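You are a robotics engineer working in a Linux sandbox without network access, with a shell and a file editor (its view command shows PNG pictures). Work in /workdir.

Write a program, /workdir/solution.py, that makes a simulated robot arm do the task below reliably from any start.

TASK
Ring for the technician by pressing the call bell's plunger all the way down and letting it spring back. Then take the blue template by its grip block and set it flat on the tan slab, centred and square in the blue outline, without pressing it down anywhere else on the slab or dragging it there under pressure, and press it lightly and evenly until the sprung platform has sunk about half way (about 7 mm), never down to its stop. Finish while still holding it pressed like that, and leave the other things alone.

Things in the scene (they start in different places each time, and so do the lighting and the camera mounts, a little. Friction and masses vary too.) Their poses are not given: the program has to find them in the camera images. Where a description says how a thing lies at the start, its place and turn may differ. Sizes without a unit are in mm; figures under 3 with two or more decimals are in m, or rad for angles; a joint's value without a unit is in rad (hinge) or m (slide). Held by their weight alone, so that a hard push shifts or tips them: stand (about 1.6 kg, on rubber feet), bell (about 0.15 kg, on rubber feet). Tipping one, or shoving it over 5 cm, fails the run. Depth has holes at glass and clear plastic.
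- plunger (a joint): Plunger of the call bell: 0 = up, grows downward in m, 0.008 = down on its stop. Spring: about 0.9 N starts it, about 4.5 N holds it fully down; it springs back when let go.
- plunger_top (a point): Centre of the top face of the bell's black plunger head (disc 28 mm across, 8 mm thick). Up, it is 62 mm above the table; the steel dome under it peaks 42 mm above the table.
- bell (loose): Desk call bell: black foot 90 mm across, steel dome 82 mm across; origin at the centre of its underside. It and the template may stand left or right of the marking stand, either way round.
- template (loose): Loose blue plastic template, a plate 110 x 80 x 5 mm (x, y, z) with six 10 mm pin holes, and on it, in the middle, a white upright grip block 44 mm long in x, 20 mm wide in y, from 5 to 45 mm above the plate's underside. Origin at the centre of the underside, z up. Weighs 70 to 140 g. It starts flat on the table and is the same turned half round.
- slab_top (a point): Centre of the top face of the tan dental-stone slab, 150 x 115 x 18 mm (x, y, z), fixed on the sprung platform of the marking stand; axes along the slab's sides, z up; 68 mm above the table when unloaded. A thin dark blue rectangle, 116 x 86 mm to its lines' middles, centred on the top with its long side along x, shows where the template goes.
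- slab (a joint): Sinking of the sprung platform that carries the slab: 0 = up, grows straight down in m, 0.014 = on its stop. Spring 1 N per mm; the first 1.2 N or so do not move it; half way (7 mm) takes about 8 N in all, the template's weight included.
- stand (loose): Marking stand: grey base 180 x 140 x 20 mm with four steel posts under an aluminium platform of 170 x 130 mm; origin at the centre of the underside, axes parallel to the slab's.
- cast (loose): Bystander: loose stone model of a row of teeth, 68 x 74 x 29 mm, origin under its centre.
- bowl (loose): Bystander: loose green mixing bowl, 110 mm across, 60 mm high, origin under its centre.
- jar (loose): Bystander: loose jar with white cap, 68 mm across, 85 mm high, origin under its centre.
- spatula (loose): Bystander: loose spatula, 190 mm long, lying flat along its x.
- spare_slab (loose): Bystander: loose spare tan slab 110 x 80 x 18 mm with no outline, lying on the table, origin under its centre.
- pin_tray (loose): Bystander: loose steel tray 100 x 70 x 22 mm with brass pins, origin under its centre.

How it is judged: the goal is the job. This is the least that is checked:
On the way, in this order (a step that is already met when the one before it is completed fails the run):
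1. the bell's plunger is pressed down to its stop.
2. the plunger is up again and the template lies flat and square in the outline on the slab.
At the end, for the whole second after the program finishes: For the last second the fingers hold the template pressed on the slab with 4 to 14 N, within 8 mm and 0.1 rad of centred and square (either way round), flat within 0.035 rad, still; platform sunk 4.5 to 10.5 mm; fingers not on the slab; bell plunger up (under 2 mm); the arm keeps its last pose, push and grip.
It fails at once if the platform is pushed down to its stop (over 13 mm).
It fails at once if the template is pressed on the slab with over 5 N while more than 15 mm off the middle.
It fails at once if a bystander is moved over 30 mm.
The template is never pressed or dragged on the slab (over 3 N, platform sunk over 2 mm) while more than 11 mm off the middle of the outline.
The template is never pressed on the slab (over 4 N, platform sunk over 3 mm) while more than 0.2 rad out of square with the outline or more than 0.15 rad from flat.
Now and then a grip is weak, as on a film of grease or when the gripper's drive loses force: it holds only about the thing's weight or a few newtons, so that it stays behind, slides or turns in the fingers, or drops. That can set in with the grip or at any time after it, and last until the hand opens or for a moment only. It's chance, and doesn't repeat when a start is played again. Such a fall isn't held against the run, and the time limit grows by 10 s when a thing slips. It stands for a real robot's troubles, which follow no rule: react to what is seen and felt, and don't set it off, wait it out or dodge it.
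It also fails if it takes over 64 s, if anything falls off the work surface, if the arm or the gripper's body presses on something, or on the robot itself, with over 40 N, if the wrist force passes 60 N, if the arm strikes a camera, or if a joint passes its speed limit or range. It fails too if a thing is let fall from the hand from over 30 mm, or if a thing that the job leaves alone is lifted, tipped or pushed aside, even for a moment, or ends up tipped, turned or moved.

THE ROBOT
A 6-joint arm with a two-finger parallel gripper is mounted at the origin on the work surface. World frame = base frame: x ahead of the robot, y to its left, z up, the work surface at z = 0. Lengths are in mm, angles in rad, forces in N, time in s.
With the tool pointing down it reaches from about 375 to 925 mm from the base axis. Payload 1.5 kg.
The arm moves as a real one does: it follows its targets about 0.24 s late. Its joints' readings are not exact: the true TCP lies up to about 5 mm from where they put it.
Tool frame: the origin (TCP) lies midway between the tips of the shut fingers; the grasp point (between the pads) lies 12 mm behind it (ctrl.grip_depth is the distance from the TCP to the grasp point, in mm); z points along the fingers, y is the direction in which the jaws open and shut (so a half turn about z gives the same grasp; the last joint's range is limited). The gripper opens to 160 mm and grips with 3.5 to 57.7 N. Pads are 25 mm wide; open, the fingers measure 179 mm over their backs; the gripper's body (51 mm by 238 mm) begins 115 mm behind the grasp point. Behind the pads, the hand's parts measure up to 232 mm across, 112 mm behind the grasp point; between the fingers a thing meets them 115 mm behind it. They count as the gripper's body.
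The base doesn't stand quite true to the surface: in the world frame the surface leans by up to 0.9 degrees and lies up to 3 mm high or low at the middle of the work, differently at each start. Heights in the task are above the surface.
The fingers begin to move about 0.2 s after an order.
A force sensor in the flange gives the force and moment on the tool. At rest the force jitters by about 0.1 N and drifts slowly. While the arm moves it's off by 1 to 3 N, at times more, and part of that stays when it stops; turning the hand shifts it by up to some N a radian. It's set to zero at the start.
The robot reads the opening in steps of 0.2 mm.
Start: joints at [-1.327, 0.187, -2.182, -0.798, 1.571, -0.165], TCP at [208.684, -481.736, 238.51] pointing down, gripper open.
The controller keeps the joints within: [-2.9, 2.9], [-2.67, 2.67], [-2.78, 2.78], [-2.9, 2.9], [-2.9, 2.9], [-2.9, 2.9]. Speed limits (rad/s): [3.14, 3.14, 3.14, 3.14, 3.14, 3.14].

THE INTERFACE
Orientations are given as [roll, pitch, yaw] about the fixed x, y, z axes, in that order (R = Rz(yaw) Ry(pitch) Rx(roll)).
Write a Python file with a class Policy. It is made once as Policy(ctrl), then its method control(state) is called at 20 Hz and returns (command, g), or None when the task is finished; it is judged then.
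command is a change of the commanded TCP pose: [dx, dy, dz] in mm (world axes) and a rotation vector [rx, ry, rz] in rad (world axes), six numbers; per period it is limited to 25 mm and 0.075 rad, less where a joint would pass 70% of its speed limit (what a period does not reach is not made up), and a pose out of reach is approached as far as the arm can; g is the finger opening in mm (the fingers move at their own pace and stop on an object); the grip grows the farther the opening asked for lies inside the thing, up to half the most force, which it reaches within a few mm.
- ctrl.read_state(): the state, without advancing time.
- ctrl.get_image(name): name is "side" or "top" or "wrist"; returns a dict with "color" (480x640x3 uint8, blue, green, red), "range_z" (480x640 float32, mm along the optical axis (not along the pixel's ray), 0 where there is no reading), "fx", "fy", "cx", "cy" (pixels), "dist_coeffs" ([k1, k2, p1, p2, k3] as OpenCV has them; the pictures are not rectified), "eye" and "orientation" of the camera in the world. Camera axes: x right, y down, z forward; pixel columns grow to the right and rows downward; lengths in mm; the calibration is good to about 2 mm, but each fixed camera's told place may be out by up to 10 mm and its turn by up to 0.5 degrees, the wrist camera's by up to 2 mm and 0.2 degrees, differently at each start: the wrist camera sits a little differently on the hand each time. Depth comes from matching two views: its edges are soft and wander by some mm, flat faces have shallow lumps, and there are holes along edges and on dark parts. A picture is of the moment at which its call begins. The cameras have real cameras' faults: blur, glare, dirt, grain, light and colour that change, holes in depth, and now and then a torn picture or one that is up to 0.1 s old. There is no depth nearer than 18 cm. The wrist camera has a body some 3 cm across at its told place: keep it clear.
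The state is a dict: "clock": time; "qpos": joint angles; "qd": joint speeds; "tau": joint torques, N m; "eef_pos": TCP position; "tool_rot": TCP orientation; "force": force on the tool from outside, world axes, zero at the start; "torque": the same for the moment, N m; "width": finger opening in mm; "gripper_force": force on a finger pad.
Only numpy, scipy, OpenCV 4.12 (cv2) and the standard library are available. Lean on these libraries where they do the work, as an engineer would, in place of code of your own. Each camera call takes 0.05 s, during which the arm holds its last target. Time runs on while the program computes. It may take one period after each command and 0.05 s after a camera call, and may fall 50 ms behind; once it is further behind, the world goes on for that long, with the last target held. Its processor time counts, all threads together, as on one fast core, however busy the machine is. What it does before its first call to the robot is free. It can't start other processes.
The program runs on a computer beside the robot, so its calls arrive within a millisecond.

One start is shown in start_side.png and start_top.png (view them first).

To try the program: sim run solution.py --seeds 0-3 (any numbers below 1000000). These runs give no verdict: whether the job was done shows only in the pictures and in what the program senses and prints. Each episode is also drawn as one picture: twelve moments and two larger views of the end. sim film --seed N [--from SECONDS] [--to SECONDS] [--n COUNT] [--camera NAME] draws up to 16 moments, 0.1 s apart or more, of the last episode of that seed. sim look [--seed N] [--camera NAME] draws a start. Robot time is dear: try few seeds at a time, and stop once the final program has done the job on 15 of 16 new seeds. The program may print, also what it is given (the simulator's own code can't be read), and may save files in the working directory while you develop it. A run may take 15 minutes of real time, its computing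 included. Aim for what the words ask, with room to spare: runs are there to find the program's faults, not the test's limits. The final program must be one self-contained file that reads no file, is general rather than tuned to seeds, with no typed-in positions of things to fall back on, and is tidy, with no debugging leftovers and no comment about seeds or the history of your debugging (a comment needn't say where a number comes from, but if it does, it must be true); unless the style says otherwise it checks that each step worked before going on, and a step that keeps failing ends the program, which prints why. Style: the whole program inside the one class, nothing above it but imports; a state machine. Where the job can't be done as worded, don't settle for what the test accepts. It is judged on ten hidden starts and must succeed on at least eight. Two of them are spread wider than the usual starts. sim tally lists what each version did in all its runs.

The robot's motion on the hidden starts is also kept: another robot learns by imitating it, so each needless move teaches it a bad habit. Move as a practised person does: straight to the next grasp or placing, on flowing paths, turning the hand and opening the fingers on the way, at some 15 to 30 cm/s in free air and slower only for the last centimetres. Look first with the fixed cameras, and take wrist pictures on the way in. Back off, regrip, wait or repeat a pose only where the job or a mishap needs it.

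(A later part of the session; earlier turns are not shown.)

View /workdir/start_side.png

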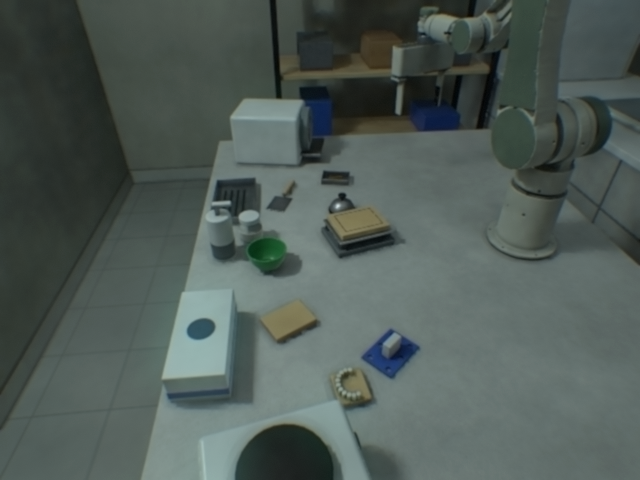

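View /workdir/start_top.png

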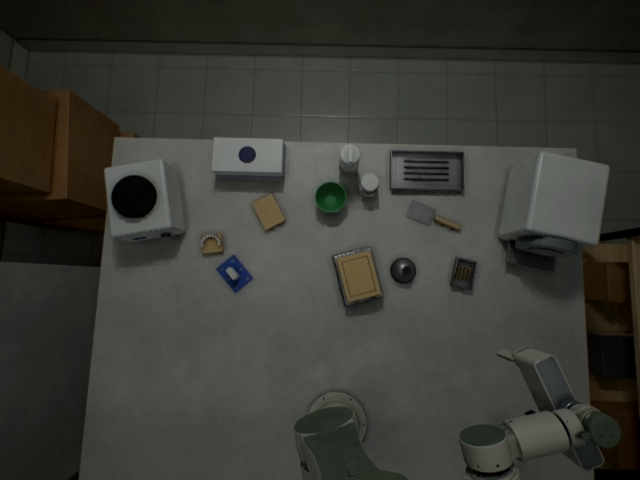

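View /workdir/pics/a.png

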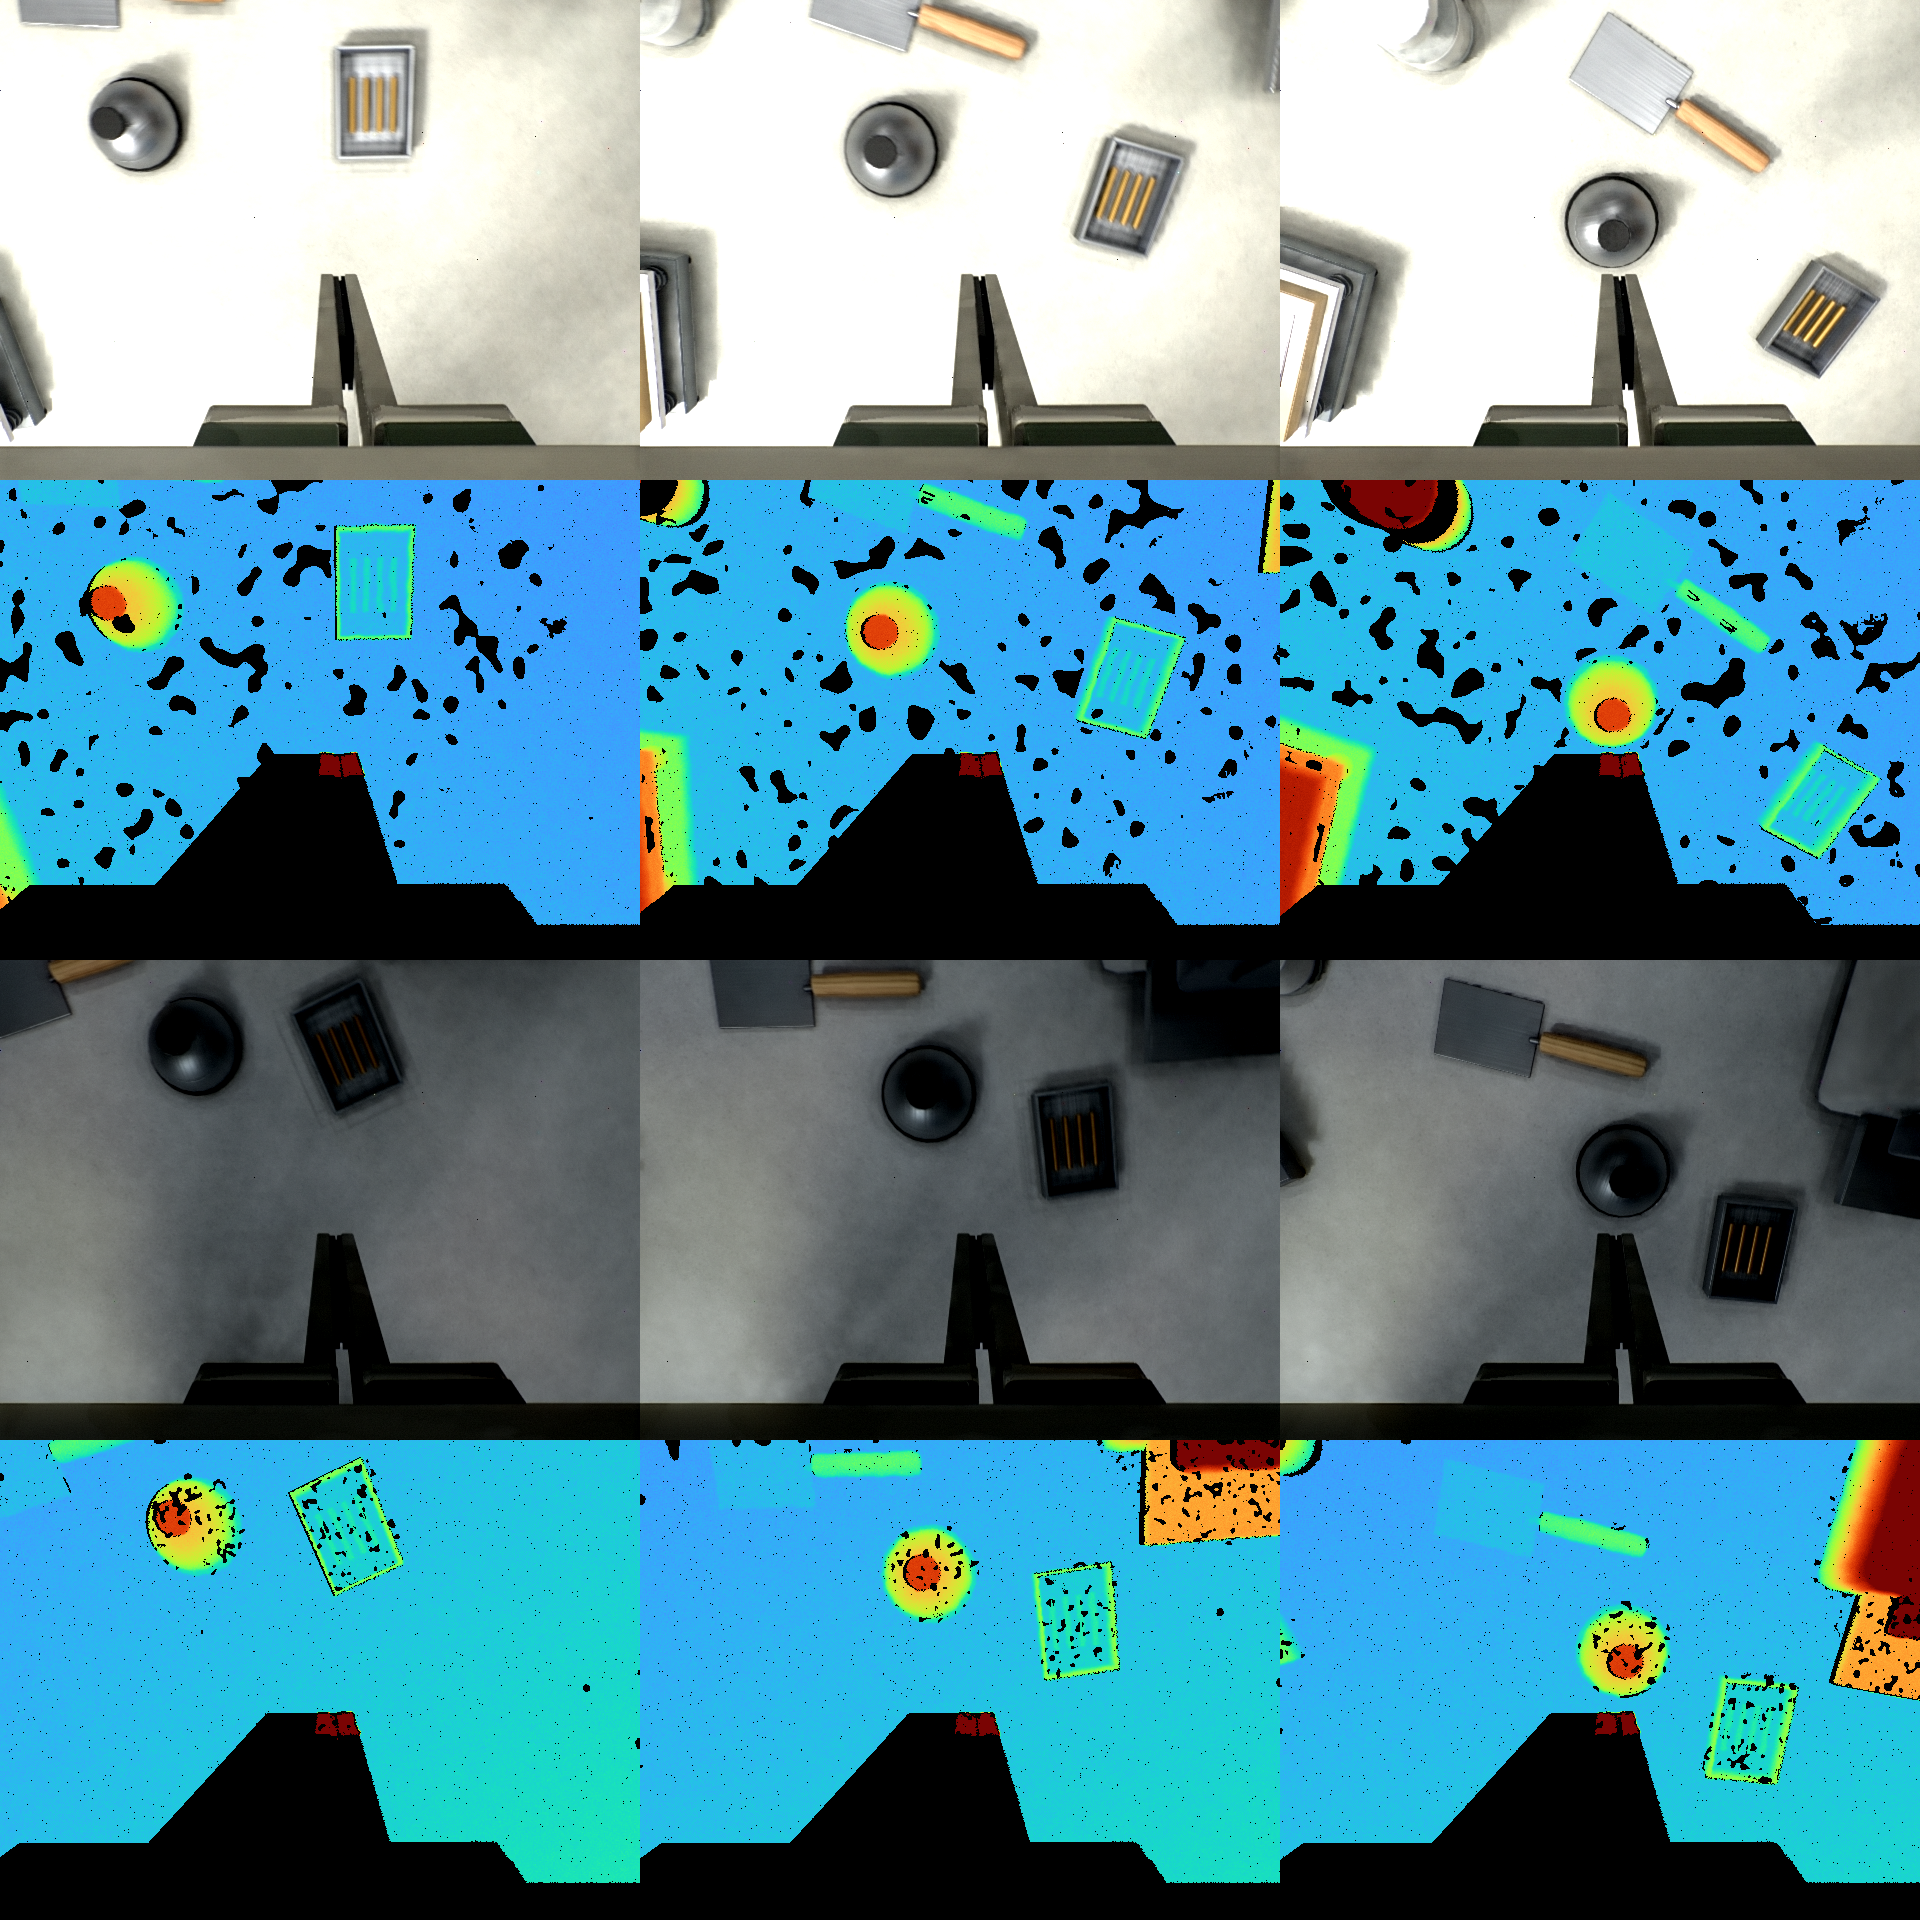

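```bash
cd /workdir; cat > solution.py <<'E'
import itertools
from collections import deque
from types import SimpleNamespace

import cv2
import numpy as np
from scipy.ndimage import gaussian_filter1d
from scipy.optimize import least_squares
from scipy.spatial.transform import Rotation


class Policy:
    """Rings the call bell, then presses the template on the slab, as a state machine.

    survey -> reach_bell -> press_bell -> reach_template -> grip -> carry -> press -> done

    A mishap leads to back_off (rise and look again) or to let_go (unload and open), and
    from there back into the chain. Lengths are in mm. A pose is [x, y, z, tilt about x,
    tilt about y, yaw]; the hand's frame is the tool's turned over, so every z points up.
    """

    # The things.
    BELL_PROFILE = ([0, 12, 16, 25, 35, 43, 47], [60, 58, 42, 35, 24, 10, 0])  # radius, height
    PLUNGER_HEIGHT, PLUNGER_TRAVEL = 62.0, 8.0
    PLATE, PLATE_THICKNESS = np.array([110.0, 80.0]), 5.0
    BLOCK, BLOCK_TOP = np.array([44.0, 20.0]), 45.0
    SLAB, SLAB_HEIGHT = np.array([150.0, 115.0]), 68.0
    OUTLINE = np.array([116.0, 86.0])
    SPRING, PRELOAD, SINK = 1.0, 1.2, 7.0

    # The robot.
    START = np.array([208.684, -481.736, 238.51, 0.0, 0.0, -1.162])
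    TURN_OVER = np.diag([1.0, -1.0, -1.0])
    PERIOD, MAX_STEP, MAX_TURN = 0.05, 24.5, 0.073
    WRIST_RANGE = 2.55

    # The way of working.
    SPEED, ACCELERATION, TURN_SPEED, TOUCH_SPEED = 240.0, 600.0, 0.95, 25.0
    CRUISE = 120.0          # above the table, clear of the jar
    TOUCH_GAP = 12.0        # where the slow approach to a contact begins
    TIP_HEIGHT = 9.0        # of the finger tips over the template's underside
    OPEN, SHUT_ON_BLOCK = 56.0, 8.0
    STOP_FORCE, BUMP_FORCE = 7.0, 15.0
    MAX_TRIES, TIME_LIMIT = 4, 62.0

    def __init__(self, ctrl):
        self.ctrl = ctrl
        self.rays = {}
        self.commanded = self.START.copy()
        self.target = self.START.copy()
        self.opening = 160.0
        self.history = deque(maxlen=40)
        self.tries = {}
        self.last_command = self.last_picture = self.last_moved = 0.0
        self.table = np.zeros(3)
        self.table_fits = []
        self.mount = None
        self.plunger = self.template = self.slab = self.held = None
        self.plunger_fits, self.template_fits, self.slab_fits, self.held_fits = [], [], [], []
        self.rung = self.plunger_back = False
        self.enter("survey")

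    # ------------------------------------------------------------------ state machine

    def control(self, state):
        self.sense(state)
        if self.now > self.TIME_LIMIT + 10 * ("grip" in self.tries):
            self.give_up(f"out of time in {self.phase}")
        for _ in range(3):
            phase = self.phase
            if phase == "done":
                return None
            getattr(self, phase)()
            if self.phase == phase:
                break
        return self.command(), self.opening

    def enter(self, phase):
        """Switch state; self.step holds what the new state remembers between periods."""
        self.phase = phase
        self.step = None

    def retry(self, what, why, phase):
        self.tries[what] = self.tries.get(what, 0) + 1
        if self.tries[what] >= self.MAX_TRIES:
            self.give_up(f"{why}, and that was try {self.tries[what]}")
        else:
            print(f"{self.now:.1f} s: {why}; trying again")
            self.enter(phase)

    def give_up(self, why):
        print(f"Stopped: {why}")
        self.enter("done")

    def survey(self):
        """Find the bell, the template and the slab with the fixed cameras."""
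        for camera in ("top", "side"):
            view = self.look(camera)
            if self.plunger is None:
                self.plunger = self.find_bell(view)
            if self.template is None:
                self.template = self.find_template(view)
            if self.slab is None:
                self.slab = self.find_slab(view)
            missing = [n for n in ("plunger", "template", "slab") if getattr(self, n) is None]
            if not missing:
                break
        else:
            self.retry("survey", "cannot see the " + " or the ".join(missing), "survey")
            return
        self.sense(self.ctrl.read_state())
        self.look("wrist")
        self.slab[5] = self.choose_yaw(self.slab, 0.0)
        self.template[5] = self.choose_yaw(self.template, self.slab[5])
        self.enter("reach_bell")

    def reach_bell(self):
        """Shut the fingers on the way to just over the plunger, which the wrist camera finds."""
        if self.step is None:
            before = np.linalg.norm(self.plunger - self.commanded[:3])
            after = np.linalg.norm(self.plunger - self.template[:3])
            yaw = np.interp(before, [0, before + after], [self.commanded[5], self.template[5]])
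            self.step = self.route(rise=0.0, drop=80.0, end_speed=self.TOUCH_SPEED, yaw=yaw)
            self.opening = 0.0
        if 25 < self.distance(self.plunger) < 280 and self.picture_due():
            self.see_plunger(self.look("wrist"))
        goal = np.r_[self.plunger + [0, 0, self.TOUCH_GAP], 0, 0, self.step.yaw]
        if len(self.plunger_fits) < 2:
            goal[2] += 40
        arrived = self.follow(goal)
        if self.bumped():
            self.retry("bell", "bumped into something on the way to the bell", "back_off")
        elif arrived and len(self.plunger_fits) >= 2:
            self.enter("press_bell")
        elif arrived and self.now - self.last_moved > 1.0:
            self.retry("bell", "the wrist camera does not see the plunger", "back_off")

    def press_bell(self):
        """Push the plunger down until its stop is felt."""
        if self.step is None:
            self.step = SimpleNamespace(free=[])
        depth = self.plunger[2] - self.hand[2]
        load = self.load(self.step.free, in_the_air=depth < -4)
        stop = self.plunger[2] - self.PLUNGER_TRAVEL
        speed = np.clip(8 * (self.target[2] - stop), 6.0, self.TOUCH_SPEED)
        self.target[:2] = self.plunger[:2]
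        self.target[2] -= speed * self.PERIOD
        if load > self.STOP_FORCE and abs(depth - self.PLUNGER_TRAVEL) < 6:
            self.rung = True
            self.target[2] = self.hand[2]
            self.enter("reach_template")
        elif load > self.BUMP_FORCE or depth > self.PLUNGER_TRAVEL + 7:
            self.retry("bell", "did not feel the plunger's stop", "back_off")

    def reach_template(self):
        """Go to the grip block, opening and turning on the way, and watch with the wrist camera."""
        if self.step is None:
            far = np.linalg.norm(self.template[:2] - self.commanded[:2]) > 30
            rise = max(self.CRUISE + 15 - self.height(self.commanded), 0.0) if far else 0.0
            drop = self.CRUISE if far else max(self.commanded[2] - self.template[2] - 20, 0) / 2
            self.step = self.route(rise, drop)
        route = self.step
        if self.distance(self.plunger) > 10:
            self.opening = self.OPEN
        watch_bell = not self.plunger_back and 15 < self.distance(self.plunger) < 200
        watch_slab = len(self.slab_fits) < 3 and self.distance(self.slab) < 170
        watch_template = 20 < self.distance(self.template) < 240
        if (watch_bell or watch_slab or watch_template) and self.picture_due():
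            view = self.look("wrist")
            if watch_bell:
                top = self.measure_plunger(view)
                self.plunger_back = top is not None and top[2] > self.plunger[2] - 3
            if watch_slab:
                self.see_slab(view)
            if watch_template:
                self.see_template(view)
        seen = len(self.template_fits) >= 2
        goal = self.compose(self.template, [0, 0, self.TIP_HEIGHT + (0 if seen else 70), 0, 0, 0])
        arrived = self.follow(goal)
        if route.travelled > 60 and self.bumped():
            self.retry("reach", "bumped into something on the way to the template", "back_off")
        elif arrived and seen and self.is_at(goal, 6.0):
            self.enter("grip")
        elif arrived and self.now - self.last_moved > 1.5:
            self.retry("reach", "could not get at the template", "back_off")

    def grip(self):
        """Close on the block and check the opening and the pads' force."""
        if self.step is None:
            self.step = SimpleNamespace(since=self.now)
            self.opening = self.SHUT_ON_BLOCK
        if self.has_block() and all(h.grip > 2 for h in list(self.history)[-2:]):
            self.held = np.array([0, 0, -self.TIP_HEIGHT, 0, 0, 0])
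            self.held_fits = []
            self.enter("carry")
        elif self.now - self.step.since > 1.5:
            self.opening = self.OPEN
            self.retry("grip", f"the fingers shut to {self.width:.0f} mm without a grip", "back_off")

    def carry(self):
        """Take the template to just over the outline, watching both it and the slab."""
        if self.step is None:
            self.step = self.route(self.CRUISE - self.height(self.template),
                                   self.CRUISE - self.SLAB_HEIGHT - self.TOUCH_GAP, self.TOUCH_SPEED)
            self.slab[5] = self.choose_yaw(self.slab, self.commanded[5])
        if self.picture_due():
            view = self.look("wrist")
            self.see_held(view)
            if self.distance(self.slab) < 220:
                self.see_slab(view, holding=True)
        arrived = self.follow(self.placing(self.TOUCH_GAP))
        if not self.has_block():
            self.retry("grip", "the template slipped out", "back_off")
        elif arrived:
            self.enter("press")

    def press(self):
        """Lower the template and sink the platform half way, going by the force."""
        if self.step is None:
            self.step = SimpleNamespace(free=[], depths=deque(maxlen=7), steady=0)
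        step = self.step
        touch = self.placing(0.0)
        gap = self.hand[2] - touch[2]
        load = self.load(step.free, in_the_air=gap > 3)
        wanted = self.PRELOAD + self.SPRING * self.SINK
        if load > 2.5 and gap < 3:
            step.depths.append(self.hand[2] - (wanted - load) / self.SPRING)
        bottom = np.median(step.depths) if step.depths else touch[2] - self.SINK
        self.target[[0, 1, 3, 4, 5]] = touch[[0, 1, 3, 4, 5]]
        self.target[2] += np.clip(6 * (bottom - self.target[2]), -self.TOUCH_SPEED, self.TOUCH_SPEED) * self.PERIOD
        step.steady = step.steady + 1 if abs(load - wanted) < 1.0 else 0
        if step.steady >= 8:
            self.look("wrist")
            self.enter("done")
        elif gap < -18 or not self.has_block():
            self.give_up("slip")

    def back_off(self):
        self.give_up("back off")

    # ------------------------------------------------------------------ sensing

    def sense(self, state):
        self.now = state["clock"]
        self.width = state["width"]
        frame = np.eye(4)
        frame[:3, :3] = Rotation.from_euler("xyz", state["tool_rot"]).as_matrix() @ self.TURN_OVER
        frame[:3, 3] = state["eef_pos"]
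        self.hand = self.pose(frame, self.commanded[5])
        self.history.append(SimpleNamespace(force=np.array(state["force"]), grip=state["gripper_force"]))

    def load(self, free, in_the_air):
        """Upward force on the tool, counted from the readings gathered in free before contact."""
        force = self.history[-1].force[2]
        if in_the_air or not free:
            free.append(force)
        return force - np.median(free[-9:])

    def bumped(self):
        usual = np.median([h.force for h in self.history], axis=0)
        return np.linalg.norm(self.history[-1].force - usual) > self.BUMP_FORCE

    def has_block(self):
        return abs(self.width - self.BLOCK[1]) < 3

    def distance(self, thing):
        return np.linalg.norm(self.hand[:3] - thing[:3])

    def is_at(self, pose, within):
        return self.distance(pose) < within and np.abs(self.hand[3:] - pose[3:]).max() < 0.03

    def height(self, points, table=None):
        """Height over the table, whose plane is z = a x + b y + c."""
        a, b, c = self.table if table is None else table
        return points[..., 2] - a * points[..., 0] - b * points[..., 1] - c

    # ------------------------------------------------------------------ poses and motion

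    @staticmethod
    def frame(pose):
        frame = np.eye(4)
        frame[:3, :3] = Rotation.from_euler("ZYX", [0, pose[4], pose[3]]).as_matrix() \
            @ Rotation.from_euler("z", pose[5]).as_matrix()
        frame[:3, 3] = pose[:3]
        return frame

    @staticmethod
    def pose(frame, near_yaw=0.0):
        yaw, about_x, about_y = Rotation.from_matrix(frame[:3, :3]).as_euler("zxy")
        yaw = near_yaw + (yaw - near_yaw + np.pi) % (2 * np.pi) - np.pi
        return np.r_[frame[:3, 3], about_x, about_y, yaw]

    def compose(self, outer, inner):
        return self.pose(self.frame(outer) @ self.frame(inner), outer[5])

    def invert(self, pose):
        return self.pose(np.linalg.inv(self.frame(pose)))

    @staticmethod
    def transform(frame, points):
        return points @ frame[:3, :3].T.astype(points.dtype) + frame[:3, 3].astype(points.dtype)

    @staticmethod
    def tilt(plane):
        """The tilts about x and y of a thing lying on the plane z = a x + b y + c."""
        return np.array([np.arctan(plane[1] / np.hypot(1, plane[0])), -np.arctan(plane[0])])

    def choose_yaw(self, thing, near):
        """Of a thing's yaws half a turn apart, the one nearest near that the last joint allows."""
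        yaws = thing[5] + np.pi * np.arange(-3, 4)
        yaws = yaws[np.abs(yaws - np.arctan2(thing[1], thing[0])) < self.WRIST_RANGE]
        return yaws[np.argmin(np.abs(yaws - near))]

    def placing(self, gap):
        """The hand's pose that has the template square in the outline, gap above the slab."""
        return self.compose(self.compose(self.slab, [0, 0, gap, 0, 0, 0]), self.invert(self.held))

    def route(self, rise, drop, end_speed=0.0, **notes):
        """Begin a move that leaves upward by rise and comes down on its goal from drop above it."""
        self.last_moved = self.now
        return SimpleNamespace(start=self.target.copy(), rise=rise, drop=drop, end_speed=end_speed,
                               goal=None, index=0.0, speed=0.0, travelled=0.0, **notes)

    def path(self, route):
        """Poses along a route: up, across and down with rounded corners, turning while high."""
        start, goal = route.start[:3], route.goal[:3]
        up, down = np.array([0.0, 0.0, 1.0]), self.frame(route.goal)[:3, 2]
        first, second = start + route.rise * up, goal + route.drop * down
        across = (second - first) * min(0.5, 100 / (np.linalg.norm(second - first) + 1e-6))
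        t = np.linspace(0, 1, 25)[:, None]

        def corner(a, b, c):
            return (1 - t) ** 2 * a + 2 * t * (1 - t) * b + t ** 2 * c

        points = np.vstack([start,
                            corner(first - min(route.rise * 0.85, 70) * up, first, first + across),
                            corner(second - across, second, second - min(route.drop * 0.85, 70) * down),
                            goal])
        length = np.r_[0, np.cumsum(np.linalg.norm(np.diff(points, axis=0), axis=1) + 1e-6)]
        share = np.interp(length, length[[6, -8]], [0, 1])[:, None]
        return np.c_[points, route.start[3:] + share * (route.goal[3:] - route.start[3:])]

    def follow(self, goal):
        """Move the target along the present route, whose goal may shift; true at its end."""
        route = self.step
        dt = np.clip(self.now - self.last_command, self.PERIOD, 2 * self.PERIOD)
        if route.goal is None:
            route.goal = goal.copy()
        limit = np.array([80, 80, 150, 0.5, 0.5, 0.5]) * dt
        route.goal += np.clip(goal - route.goal, -limit, limit)
        path = self.path(route)
        legs = np.diff(path, axis=0)
        # A turn counts as the distance that takes as long, so neither goes too fast.
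        cost = np.maximum(np.linalg.norm(legs[:, :3], axis=1),
                          np.linalg.norm(legs[:, 3:], axis=1) * self.SPEED / self.TURN_SPEED)
        length = np.r_[0, np.cumsum(cost + 1e-6)]
        indices = np.arange(len(path))
        done = np.interp(route.index, indices, length)
        left = max(length[-1] - done - route.speed * dt / 2, 0.0)
        braking = np.sqrt(max(route.end_speed, 15.0) ** 2 + 0.8 * self.ACCELERATION * left)
        route.speed = min(route.speed + self.ACCELERATION * dt, self.SPEED, braking)
        route.travelled = done + route.speed * dt
        route.index = np.interp(route.travelled, length, indices)
        self.target = np.array([np.interp(route.index, indices, column) for column in path.T])
        return route.travelled >= length[-1] and np.abs(goal - route.goal).max() < 1e-6

    def command(self):
        """The step from the commanded pose toward the target, within what one period can do."""
        change = self.target - self.commanded
        swing = np.cross(self.commanded[:3], change[:3])[2] / np.sum(self.commanded[:2] ** 2)
        excess = max(np.linalg.norm(change[:3]) / self.MAX_STEP, np.linalg.norm(change[3:]) / self.MAX_TURN,
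                     abs(change[5] - swing) / 0.1, 1.0)
        new = self.commanded + change / excess
        turn = self.frame(new)[:3, :3] @ self.frame(self.commanded)[:3, :3].T
        command = np.r_[change[:3] / excess, Rotation.from_matrix(turn).as_rotvec()]
        if np.linalg.norm(command[:3]) > 0.5:
            self.last_moved = self.now
        self.commanded, self.last_command = new, self.now
        return command

    # ------------------------------------------------------------------ pictures

    def picture_due(self):
        return self.now - self.last_picture > 1.5 * self.PERIOD

    def look(self, camera):
        """Take a picture and turn it into world points, heights and colours relative to the table's."""
        picture = self.ctrl.get_image(camera)
        self.now = self.last_picture = self.ctrl.read_state()["clock"]
        stride = 2 if camera == "wrist" else 1
        matrix = np.array([[picture["fx"], 0, picture["cx"]], [0, picture["fy"], picture["cy"]], [0, 0, 1]])
        lens = np.asarray(picture["dist_coeffs"], float)
        depth = picture["range_z"][::stride, ::stride]
        if camera not in self.rays:
            pixels = np.dstack(np.indices(depth.shape)[::-1]).astype(np.float32) * stride
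            flat = cv2.undistortPoints(pixels.reshape(-1, 1, 2), matrix, lens).reshape(pixels.shape)
            self.rays[camera] = np.dstack([flat, np.ones_like(depth)])
        frame = np.eye(4)
        frame[:3, :3] = Rotation.from_euler("xyz", picture["orientation"]).as_matrix()
        frame[:3, 3] = picture["eye"]
        points = self.transform(frame, self.rays[camera] * depth[..., None])
        reach = np.hypot(points[..., 0], points[..., 1])
        valid = (depth > 0) & (reach > 200) & (reach < 950) & (points[..., 0] > 0)
        colour = cv2.GaussianBlur(picture["color"], (3, 3), 0).astype(np.float32)

        near = (valid & (np.abs(points[..., 2]) < 25))[::4, ::4]
        table, white = self.table, np.full(3, 128.0)
        if near.sum() > 400:
            table, on_table = self.fit_plane(points[::4, ::4][near], 4.0)
            white = np.median(colour[::4 * stride, ::4 * stride][near][on_table], axis=0) + 1
            if camera == "wrist" and on_table.sum() > 1200:
                self.table_fits.append(table)
        self.table = np.median(self.table_fits, axis=0) if self.table_fits else table
        colour /= white.astype(np.float32)
        view = SimpleNamespace(frame=frame, matrix=matrix, lens=lens, stride=stride, points=points, valid=valid,
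                               table=table, height=self.height(points, table), colour=colour, hand=None)
        if camera == "wrist":
            if self.mount is None:
                self.mount = np.linalg.inv(frame) @ self.frame(self.hand)
            view.hand = self.pose(frame @ self.mount, self.hand[5])
        return view

    @staticmethod
    def fit_plane(points, tolerance):
        """The plane z = a x + b y + c through most of the points, and which lie on it."""
        terms = np.c_[points[:, :2], np.ones(len(points))].astype(float)
        keep = np.ones(len(points), bool)
        for _ in range(5):
            plane = np.linalg.lstsq(terms[keep], points[keep, 2], rcond=None)[0]
            error = np.abs(terms @ plane - points[:, 2])
            keep = error < max(tolerance, 2 * np.median(error[keep]))
        return plane, keep

    @staticmethod
    def project(view, points):
        """Pixel columns and rows of world points."""
        inverse = np.linalg.inv(view.frame)
        local = points.reshape(-1, 3) @ inverse[:3, :3].T + inverse[:3, 3]
        x, y = (local[:, :2] / np.maximum(local[:, 2:], 1)).T
        k1, k2, p1, p2, k3 = view.lens
        r2 = np.minimum(x * x + y * y, 1.2)
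        radial = 1 + r2 * (k1 + r2 * (k2 + r2 * k3))
        flat = np.c_[x * radial + 2 * p1 * x * y + p2 * (r2 + 2 * x * x),
                     y * radial + 2 * p2 * x * y + p1 * (r2 + 2 * y * y)]
        pixels = flat * np.diag(view.matrix)[:2] + view.matrix[:2, 2]
        return pixels.reshape(*points.shape[:-1], 2).astype(np.float32)

    @staticmethod
    def blueness(view):
        blue, green, red = cv2.split(view.colour[::view.stride, ::view.stride])
        return (blue - red) / (blue + green + red + 0.15)

    # ------------------------------------------------------------------ finding things from afar

    @staticmethod
    def blobs(view, mask):
        closed = cv2.morphologyEx(mask.astype(np.uint8), cv2.MORPH_CLOSE, np.ones((3, 3), np.uint8))
        count, labels, stats, _ = cv2.connectedComponentsWithStats(closed)
        return [view.points[(labels == i) & mask] for i in range(1, count) if stats[i, cv2.CC_STAT_AREA] > 40]

    def rectangle(self, points, plane, size):
        """Pose of the rectangle round points that lie on a plane, and how far it is from size."""
        middle = points.mean(axis=0)
        base = np.r_[middle[:2], plane @ np.r_[middle[:2], 1], self.tilt(plane), 0]
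        local = self.transform(np.linalg.inv(self.frame(base)), points)
        centre, sides, angle = cv2.minAreaRect(np.ascontiguousarray(local[:, :2], np.float32))
        yaw = np.radians(angle) + (np.pi / 2 if sides[0] < sides[1] else 0)
        return np.abs(np.sort(sides)[::-1] - size).sum(), self.compose(base, [*centre, 0, 0, 0, yaw])

    @staticmethod
    def best(candidates, worst):
        misfit, found = min(candidates, key=lambda c: c[0], default=(np.inf, None))
        return found if misfit < worst else None

    def find_bell(self, view):
        raised = view.valid & (view.height > -10)
        points, heights = view.points[raised], view.height[raised]
        candidates = []
        for blob in self.blobs(view, raised & (view.height > 25) & (view.height < 150)):
            if np.ptp(blob[:, :2], axis=0).max() > 110:
                continue
            centre = blob[:, :2].mean(axis=0)
            radius = np.linalg.norm(points[:, :2] - centre, axis=1)
            near = radius < 50
            misfit = np.minimum(np.abs(heights[near] - np.interp(radius[near], *self.BELL_PROFILE)), 25).mean()
            candidates.append((misfit, np.r_[centre, view.table @ np.r_[centre, 1] + self.PLUNGER_HEIGHT]))
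        return self.best(candidates, 12.5)

    def find_slab(self, view):
        top = view.valid & (np.abs(view.height - self.SLAB_HEIGHT) < 9)
        plane = view.table + [0, 0, self.SLAB_HEIGHT]
        return self.best([self.rectangle(blob, plane, self.SLAB) for blob in self.blobs(view, top)], 40)

    def find_template(self, view):
        blueness = self.blueness(view)
        low = view.valid & (view.height > -10) & (view.height < 15)
        plane = view.table + [0, 0, self.PLATE_THICKNESS]
        top = self.best([self.rectangle(blob, plane, self.PLATE) for level in (0.16, 0.11, 0.06)
                         for blob in self.blobs(view, low & (blueness > level))], 25)
        return None if top is None else self.compose(top, [0, 0, -self.PLATE_THICKNESS, 0, 0, 0])

    # ------------------------------------------------------------------ measuring with the wrist camera

    def measure_plunger(self, view):
        """Centre of the plunger's top, if enough of it shows."""
        head = view.valid & (view.height > 50) & (view.height < 72)
        points = view.points[head]
        points = points[np.linalg.norm(points[:, :2] - self.plunger[:2], axis=1) < 45]
        if len(points) < 30:
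            return None
        points = points[np.linalg.norm(points - np.median(points, axis=0), axis=1) < 20]
        if len(points) < 30:
            return None
        points = points[points[:, 2] > np.percentile(points[:, 2], 80) - 3]
        centre, radius = cv2.minEnclosingCircle(np.ascontiguousarray(points[:, :2]))
        return np.r_[centre, np.median(points[:, 2])] if 10 < radius < 18 else None

    def see_plunger(self, view):
        top = self.measure_plunger(view)
        if top is not None and top[2] < view.hand[2] - 50:
            self.plunger_fits.append(top)
            self.plunger = np.median(self.plunger_fits[-5:], axis=0)

    def clear_view(self, view, holding=False):
        """Mask of the pixels that neither the hand nor, if holding, the template hides."""
        half = self.width / 2
        boxes = [(view.hand, (-15, 15), (half - 2, half + 15), (-2, 112)),
                 (view.hand, (-15, 15), (-half - 15, -half + 2), (-2, 112)),
                 (view.hand, (-27, 27), (-120, 120), (112, 130))]
        if holding:
            x, y = self.PLATE / 2 + 1.5
            boxes.append((self.compose(view.hand, self.held), (-x, x), (-y, y), (0, self.PLATE_THICKNESS)))
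        mask = np.ones(view.colour.shape[:2], np.float32)
        for pose, *ranges in boxes:
            corners = self.transform(self.frame(pose), np.array(list(itertools.product(*ranges)), float))
            cv2.fillConvexPoly(mask, cv2.convexHull(self.project(view, corners).astype(np.int32)), 0)
        return mask

    def fit_edges(self, view, pose, size, signal, clear, search, contrast, line=False):
        """Refit a rectangle to where signal falls going outward, or, with line, to where it dips.

        Returns the new pose and whether its x and its y are fixed by edges that were seen.
        """
        pitch = 0.5
        offsets = np.arange(-search - 3, search + 3 + pitch / 2, pitch)
        spots, normals = [], []
        for axis, sign in itertools.product((0, 1), (1, -1)):
            normal, tangent = sign * np.eye(2)[axis], np.eye(2)[1 - axis]
            along = np.linspace(-1, 1, int(size[1 - axis] / 3)) * (size[1 - axis] / 2 - 5)
            spots.append(normal * size[axis] / 2 + along[:, None] * tangent)
            normals.append(np.tile(normal, (len(along), 1)))
        spots, normals = np.vstack(spots), np.vstack(normals)
        grid = spots[:, None] + offsets[:, None] * normals[:, None]
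        pixels = self.project(view, self.transform(self.frame(pose), np.dstack([grid, 0 * grid[..., 0]])))
        values = gaussian_filter1d(cv2.remap(signal, pixels, None, cv2.INTER_LINEAR), 1.5, axis=1)
        shown = cv2.remap(clear, pixels, None, cv2.INTER_LINEAR) > 0.99
        span = 5 if line else 4
        inner, middle, outer = np.s_[:, :-2 * span], np.s_[:, span:-span], np.s_[:, 2 * span:]
        if line:
            strength = np.minimum(values[inner], values[outer]) - values[middle]
        else:
            strength = values[inner] - values[outer]
        strength[~(shown[inner] & shown[middle] & shown[outer])] = -np.inf
        peak = np.clip(strength.argmax(axis=1), 1, strength.shape[1] - 2)
        before, at, after = (strength[np.arange(len(peak)), peak + i] for i in (-1, 0, 1))
        good = (at > contrast) & (at >= before) & (at >= after) & np.isfinite(before) & np.isfinite(after)
        if good.sum() < 10:
            return pose, np.zeros(2, bool)
        shift, spots, normals = offsets[span + peak[good]], spots[good], normals[good]
        # Unknowns: the move in x and y, the turn, and a common swelling of the edges.
        lever = spots[:, 0] * normals[:, 1] - spots[:, 1] * normals[:, 0]
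        terms = np.vstack([np.c_[normals, lever / 50, np.ones(len(shift))], np.diag([0.02, 0.02, 0.02, 1.0])])
        shift = np.r_[shift, np.zeros(4)]
        fit = np.zeros(4)
        for loss, scale in (("soft_l1", 1.0), ("cauchy", 0.7)):
            fit = least_squares(lambda x: terms @ x - shift, fit, lambda x: terms.copy(),
                                loss=loss, f_scale=scale, max_nfev=12).x
        agree = np.abs(terms @ fit - shift)[:-4] < 1.5
        fixed = (np.abs(normals[agree]).sum(axis=0) >= 10) & (agree.mean() > 0.5)
        if not fixed.any():
            return pose, fixed
        return self.compose(pose, [*(fit[:2] * fixed), 0, 0, 0, fit[2] / 50]), fixed

    def see_slab(self, view, holding=False):
        """Refine the slab's pose: by its rim in depth, then by the outline."""
        pose = self.slab.copy()
        pose[3:5] = self.tilt(self.table)
        local = self.transform(np.linalg.inv(self.frame(pose)), view.points)
        top = view.valid & (np.abs(view.height - self.SLAB_HEIGHT) < 6) \
            & (np.abs(local[..., :2]) < self.SLAB / 2 - 8).all(axis=2)
        if top.sum() < 200:
            return
        pose[2] += np.median(local[top][:, 2])
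        clear = self.clear_view(view, holding)
        fixed = np.zeros(2, bool)
        if len(self.slab_fits) < 2:
            rim = np.clip(view.height, self.SLAB_HEIGHT - 14, self.SLAB_HEIGHT).astype(np.float32)
            rim, valid = (cv2.resize(a, clear.shape[::-1]) for a in (rim, view.valid.astype(np.float32)))
            pose, fixed = self.fit_edges(view, pose, self.SLAB, rim, clear * valid, 28, 5.0)
        shade = np.log(view.colour[..., 1] + view.colour[..., 2] + 0.1)
        lined, by_line = self.fit_edges(view, pose, self.OUTLINE, shade, clear, 7, 0.05, line=True)
        if by_line.all() or fixed.all():
            self.slab_fits.append(lined)
            fits = np.array(self.slab_fits[-5:])
            fits[:, 5] += np.pi * np.round((pose[5] - fits[:, 5]) / np.pi)
            self.slab = np.median(fits, axis=0)

    def measure_template(self, view, guess, search):
        """The template's pose near guess, from the plate's plane and edges; None if not seen."""
        top = self.compose(guess, [0, 0, self.PLATE_THICKNESS, 0, 0, 0])
        local = self.transform(np.linalg.inv(self.frame(top)), view.points)
        near = view.valid & (np.abs(local) < np.r_[self.PLATE / 2 + search, 35]).all(axis=2)
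        if near.sum() < 150:
            return None
        blueness = self.blueness(view)
        plate = near & (blueness > max(0.05, 0.5 * np.percentile(blueness[near], 95)))
        plate = cv2.erode(plate.astype(np.uint8), np.ones((3, 3), np.uint8)) > 0
        if plate.sum() < 100:
            return None
        plane, _ = self.fit_plane(local[plate], 1.5)
        top = self.compose(top, [0, 0, plane[2], *self.tilt(plane), 0])
        signal = view.colour[..., 0] - view.colour[..., 2]
        contrast = 0.3 * np.median(signal[::view.stride, ::view.stride][plate])
        clear = self.clear_view(view)
        top, fixed = self.fit_edges(view, top, self.PLATE, signal, clear, search, contrast)
        return self.compose(top, [0, 0, -self.PLATE_THICKNESS, 0, 0, 0]) if fixed.all() else None

    def see_template(self, view):
        found = self.measure_template(view, self.template, 8 if len(self.template_fits) >= 2 else 28)
        if found is not None:
            self.template_fits.append(found)
            self.template = np.median(self.template_fits[-5:], axis=0)
            if np.linalg.norm(self.template[3:5] - self.tilt(self.table)) < 0.08:
                self.template[3:5] = self.tilt(self.table)

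    def see_held(self, view):
        found = self.measure_template(view, self.compose(view.hand, self.held), 8)
        if found is not None:
            self.held_fits.append(self.compose(self.invert(view.hand), found))
            self.held = np.median(self.held_fits[-3:], axis=0)
            if np.linalg.norm(self.held[3:5]) < 0.06:
                self.held[3:5] = 0
E
cat > dev_tail.py <<'E'


import os, pickle, time
Base = Policy
np.set_printoptions(precision=3, suppress=True, linewidth=200)
class Rec:
    def __init__(s, c, d): s.c, s.d, s.n = c, d, 0; s.grip_depth = c.grip_depth
    def read_state(s): return s.c.read_state()
    def get_image(s, name):
        st = s.c.read_state(); im = s.c.get_image(name)
        o = s.o
        with open(f'{s.d}/i{s.n:03d}.pkl', 'wb') as f:
            pickle.dump((name, st, im, o.phase, {k: (None if getattr(o, k) is None else np.array(getattr(o, k))) for k in ('plunger', 'template', 'slab', 'held', 'table', 'mount', 'hand')}), f, protocol=5)
        s.n += 1
        return im
class Policy(Base):
    def __init__(s, ctrl):
        s.d = f'/workdir/data/r{time.time_ns() % 10**9}_{os.getpid()}'; os.makedirs(s.d); print('DIR', s.d)
        r = Rec(ctrl, s.d); r.o = s; s.log = []; s.now = 0; s.seq = []
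        super().__init__(r)
    def enter(s, p):
        s.seq.append(f'{p}@{s.now:.2f}'); super().enter(p)
    def control(s, st):
        t = time.process_time()
        try: out = super().control(st)
        except Exception:
            s.dump(); raise
        s.log.append((st, s.phase, s.commanded.copy(), s.hand.copy(), time.process_time() - t, s.opening))
        if out is None: s.dump()
        return out
    def dump(s):
        print(' '.join(s.seq), 'maxcpu %.3f' % max([l[4] for l in s.log[1:]] + [0]))
        pickle.dump((s.log, {k: getattr(s, k) for k in ('plunger_fits', 'template_fits', 'slab_fits', 'held_fits', 'table_fits', 'plunger', 'slab', 'held', 'template', 'plunger_back')}), open(s.d + '/log.pkl', 'wb'))
E
cat > off.py <<'E'
import pickle,numpy as np,time
from solution import Policy
np.set_printoptions(precision=3,suppress=True,linewidth=200)
class C:
    def get_image(s,n):return s.im
    def read_state(s):return {'clock':0}
if __name__=='__main__':
  for k in range(6):
    d=pickle.load(open(f'data/p{k}.pkl','rb'));c=C();p=Policy(c)
    for n in('top','side'):
        c.im=d[n];t=time.time();v=p.look(n);print(k,n,p.find_bell(v),p.find_slab(v),p.find_template(v),round(time.time()-t,3))
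  for k in (6,7):
    o,log,ims=pickle.load(open(f'data/s{k}.pkl','rb'));c=C();p=Policy(c);p.plunger=np.r_[o['bell'][1:],62]
    for st,im in ims:
        c.im=im;p.sense(st);t=time.time();v=p.look('wrist');print(v.table*[1000,1000,1],p.measure_plunger(v),round(time.time()-t,3))
  q=np.array([1,2,3,.3,-.2,2.]);print(p.pose(p.frame(q)), p.frame(np.r_[0,0,0,p.tilt([.3,.5]),1])[:3,2]/p.frame(np.r_[0,0,0,p.tilt([.3,.5]),1])[2,2])
E
python3 off.py
```

```text
0 top [ 567.179 -354.643   53.715] [631.455  47.319  61.456   0.007   0.014   0.364] [565.004 293.513  -4.028   0.007   0.014   1.705] 0.06
0 side [ 578.826 -363.046   60.106] [636.442  31.358  64.348  -0.002   0.016   0.34 ] [570.678 277.468  -3.113  -0.002   0.016   1.669] 0.05
1 top [ 496.941 -311.747   61.534] [541.278  33.262  71.878   0.012  -0.007   2.817] [625.907 303.166   7.615   0.012  -0.007   1.206] 0.047
1 side [ 503.17  -296.849   49.545] [544.135  37.556  60.583   0.014  -0.009   2.783] [629.722 311.583  -2.803   0.014  -0.009   1.21 ] 0.047
2 top [ 592.876 -231.672   69.353] [497.609  95.893  78.723   0.01    0.001   2.736] [458.13  304.71   12.851   0.01    0.001   0.118] 0.047
2 side None [489.022  89.811  62.867   0.012   0.008   2.749] [446.232 306.154  -2.178   0.012   0.008   0.107] 0.045
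3 top [ 611.745 -212.599   65.504] [518.189   1.89   69.896  -0.001  -0.015   0.046] [390.722 340.479  -0.347  -0.001  -0.015   0.023] 0.046
3 side None [515.854   7.22   68.421  -0.004  -0.017   0.061] [391.858 350.884  -3.072  -0.004  -0.017   0.014] 0.044
4 top [393.192 208.4    59.247] [582.642  22.389  62.876   0.013  -0.      2.977] [ 500.372 -241.864   -8.62     0.013   -0.       1.259] 0.049
4 side [397.323 219.791  62.469] [586.716  23.629  65.439   0.017  -0.002   2.966] [ 505.381 -242.597   -7.268    0.017   -0.002    1.275] 0.046
5 top [ 535.778 -283.362   61.714] [523.286 113.526  66.937  -0.002   0.011   2.806] [564.798 319.283  -1.973  -0.002   0.011   1.213] 0.046
5 side [ 552.646 -279.629   59.336] [532.266 109.838  66.306   0.002   0.013   2.812] [571.135 319.641  -1.807   0.002   0.013   1.206] 0.045
[-1.199  8.517  6.729] None 0.009
[-1.262  8.396  6.669] None 0.004
[-1.21   8.384  6.645] None 0.004
[-1.181  8.322  6.616] None 0.004
[-1.226  8.282  6.612] None 0.004
[-1.156  8.553  6.717] None 0.003
[-1.164  8.19   6.535] None 0.004
[-1.087  8.266  6.515] None 0.004
[-0.805  8.024  6.359] None 0.004
[-1.169  8.127  6.478] None 0.004
[-1.202  8.171  6.525] None 0.004
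[-1.065  8.081  6.454] None 0.004
[-1.309  7.842  6.416] None 0.004
[-1.185  8.005  6.463] None 0.004
[-1.266  7.959  6.501] [ 585.914 -243.282   65.754] 0.004
[-1.047  7.936  6.424] [ 587.342 -242.872   65.904] 0.004
[-1.019  7.802  6.36 ] [ 587.008 -243.103   66.05 ] 0.004
[-0.784  7.527  6.175] [ 586.815 -242.739   65.958] 0.004
[-1.003  7.59   6.313] [ 587.008 -242.518   66.075] 0.004
[-1.154  7.478  6.35 ] [ 587.814 -242.565   66.042] 0.004
[-1.108  7.365  6.343] [ 586.923 -242.485   66.218] 0.004
[-1.513  7.345  6.522] [ 586.969 -241.35    66.109] 0.004
[-1.177  7.408  6.421] [ 587.512 -242.183   66.081] 0.004
[-1.2    7.314  6.459] [ 587.714 -242.256   66.276] 0.004
[-1.011  7.08   6.342] [ 587.535 -241.846   66.208] 0.004
[-1.298  7.243  6.557] [ 587.421 -241.487   66.192] 0.004
[-1.051  7.231  6.493] [ 587.578 -241.403   66.256] 0.004
[-1.35   7.021  6.655] [ 587.696 -241.829   66.379] 0.004
[-1.349  6.889  6.646] [ 587.757 -241.229   66.305] 0.004
[-1.592  7.009  6.834] [ 587.806 -241.166   66.309] 0.004
[-1.355  6.71   6.671] [ 587.712 -241.268   66.417] 0.004
[-15.401  -1.207  12.711] None 0.009
[-15.428  -1.304  12.686] None 0.004
[-15.545  -1.365  12.664] None 0.004
[-15.174  -1.387  12.594] None 0.004
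[-15.368  -1.278  12.693] None 0.004
[-15.288  -1.438  12.611] None 0.004
[-15.285  -1.312  12.703] None 0.004
[-15.302  -1.523  12.596] None 0.004
[-15.251  -1.629  12.538] None 0.004
[-15.144  -1.899  12.426] None 0.004
[-15.345  -1.948  12.488] [ 566.999 -381.375   65.295] 0.004
[-15.22   -1.888  12.506] [ 572.267 -378.135   66.179] 0.005
[-15.243  -2.256  12.359] [ 574.897 -378.488   66.339] 0.004
[-15.375  -2.156  12.49 ] [ 575.001 -377.896   66.269] 0.004
[-15.073  -2.335  12.359] [ 574.807 -377.467   66.387] 0.004
[-15.196  -2.644  12.3  ] [ 575.19  -377.836   66.402] 0.004
[-15.11   -2.704  12.269] [ 575.094 -377.519   66.576] 0.004
[-14.79   -2.812  12.186] [ 574.676 -377.051   66.579] 0.004
[-14.772  -2.842  12.241] [ 575.028 -377.001   66.603] 0.004
[-14.474  -2.998  12.113] [ 575.143 -377.133   66.763] 0.004
[-14.401  -3.113  12.084] [ 574.833 -376.701   66.769] 0.004
[-14.089  -3.355  11.873] [ 575.037 -376.434   67.013] 0.005
[-14.104  -3.598  11.85 ] [ 575.458 -376.049   66.745] 0.005
[-13.996  -3.582  11.832] [ 575.23  -376.422   67.055] 0.004
[-13.931  -3.704  11.804] [ 575.044 -376.002   67.014] 0.004
[-14.287  -3.679  12.043] [ 575.202 -375.431   67.068] 0.004
[-14.143  -3.74   11.956] [ 574.987 -375.843   67.139] 0.004
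[-14.219  -3.709  12.061] [ 575.132 -375.67    67.243] 0.004
[-14.137  -3.973  11.923] [ 575.83  -375.157   67.447] 0.004
[-14.515  -3.908  12.224] [ 575.411 -375.25    67.221] 0.004
[-14.358  -3.788  12.177] [ 575.528 -375.392   67.402] 0.004
[ 1.   2.   3.   0.3 -0.2  2. ] [-0.3 -0.5  1. ]
```

```bash
cd /workdir; python3 - <<'E'
s=open('solution.py').read()
s=s.replace('''            self.plunger = np.median(self.plunger_fits[-5:], axis=0)
''','''            change = np.median(self.plunger_fits[-5:], axis=0) - self.plunger
            self.plunger += change
            # The fixed camera's error is much the same for the other two things.
            self.template[:3] += change
            self.slab[:3] += change
''')
open('solution.py','w').write(s)
E
cat > go.sh <<'E'
cd /workdir; cat solution.py dev_tail.py > dev.py; sim run dev.py --seeds $1 | tee last.txt | grep -v drawn
python3 - <<'P'
import re,os
t=open('/workdir/last.txt').read()
for blk in re.split(r'(?m)^(?=seed \d+:)',t):
    m=re.match(r'seed (\d+):',blk);d=re.search(r'DIR (\S+)',blk)
    if m and d: os.system(f'rm -rf /workdir/data/seed{m[1]}; mv {d[1]} /workdir/data/seed{m[1]}')
P
E
df -h /workdir | tail -1; bash go.sh 0-1
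```

```text
/dev/vda        252G  1.8G   80G   3% /
seed 0: ran (13.88 s, 0.08 s of it while the program computed)
  peaks (forces smoothed over 0.04 s; joint_speed as a share of its limit): {'wrist_N': 9.79, 'joint_speed': 0.34}
  printed:
    DIR /workdir/data/r759932032_16279
    survey@0.00 reach_bell@0.18 press_bell@2.88 reach_template@4.43 grip@8.13 carry@8.63 press@10.53 done@12.58 maxcpu 0.023
seed 1: ran (14.33 s, 0.08 s of it while the program computed)
  peaks (forces smoothed over 0.04 s; joint_speed as a share of its limit): {'wrist_N': 10.89, 'joint_speed': 0.26}
  printed:
    DIR /workdir/data/r761160521_16280
    survey@0.00 reach_bell@0.18 press_bell@2.58 reach_template@4.28 grip@8.38 carry@8.88 press@11.23 done@13.03 maxcpu 0.022
2 run
```

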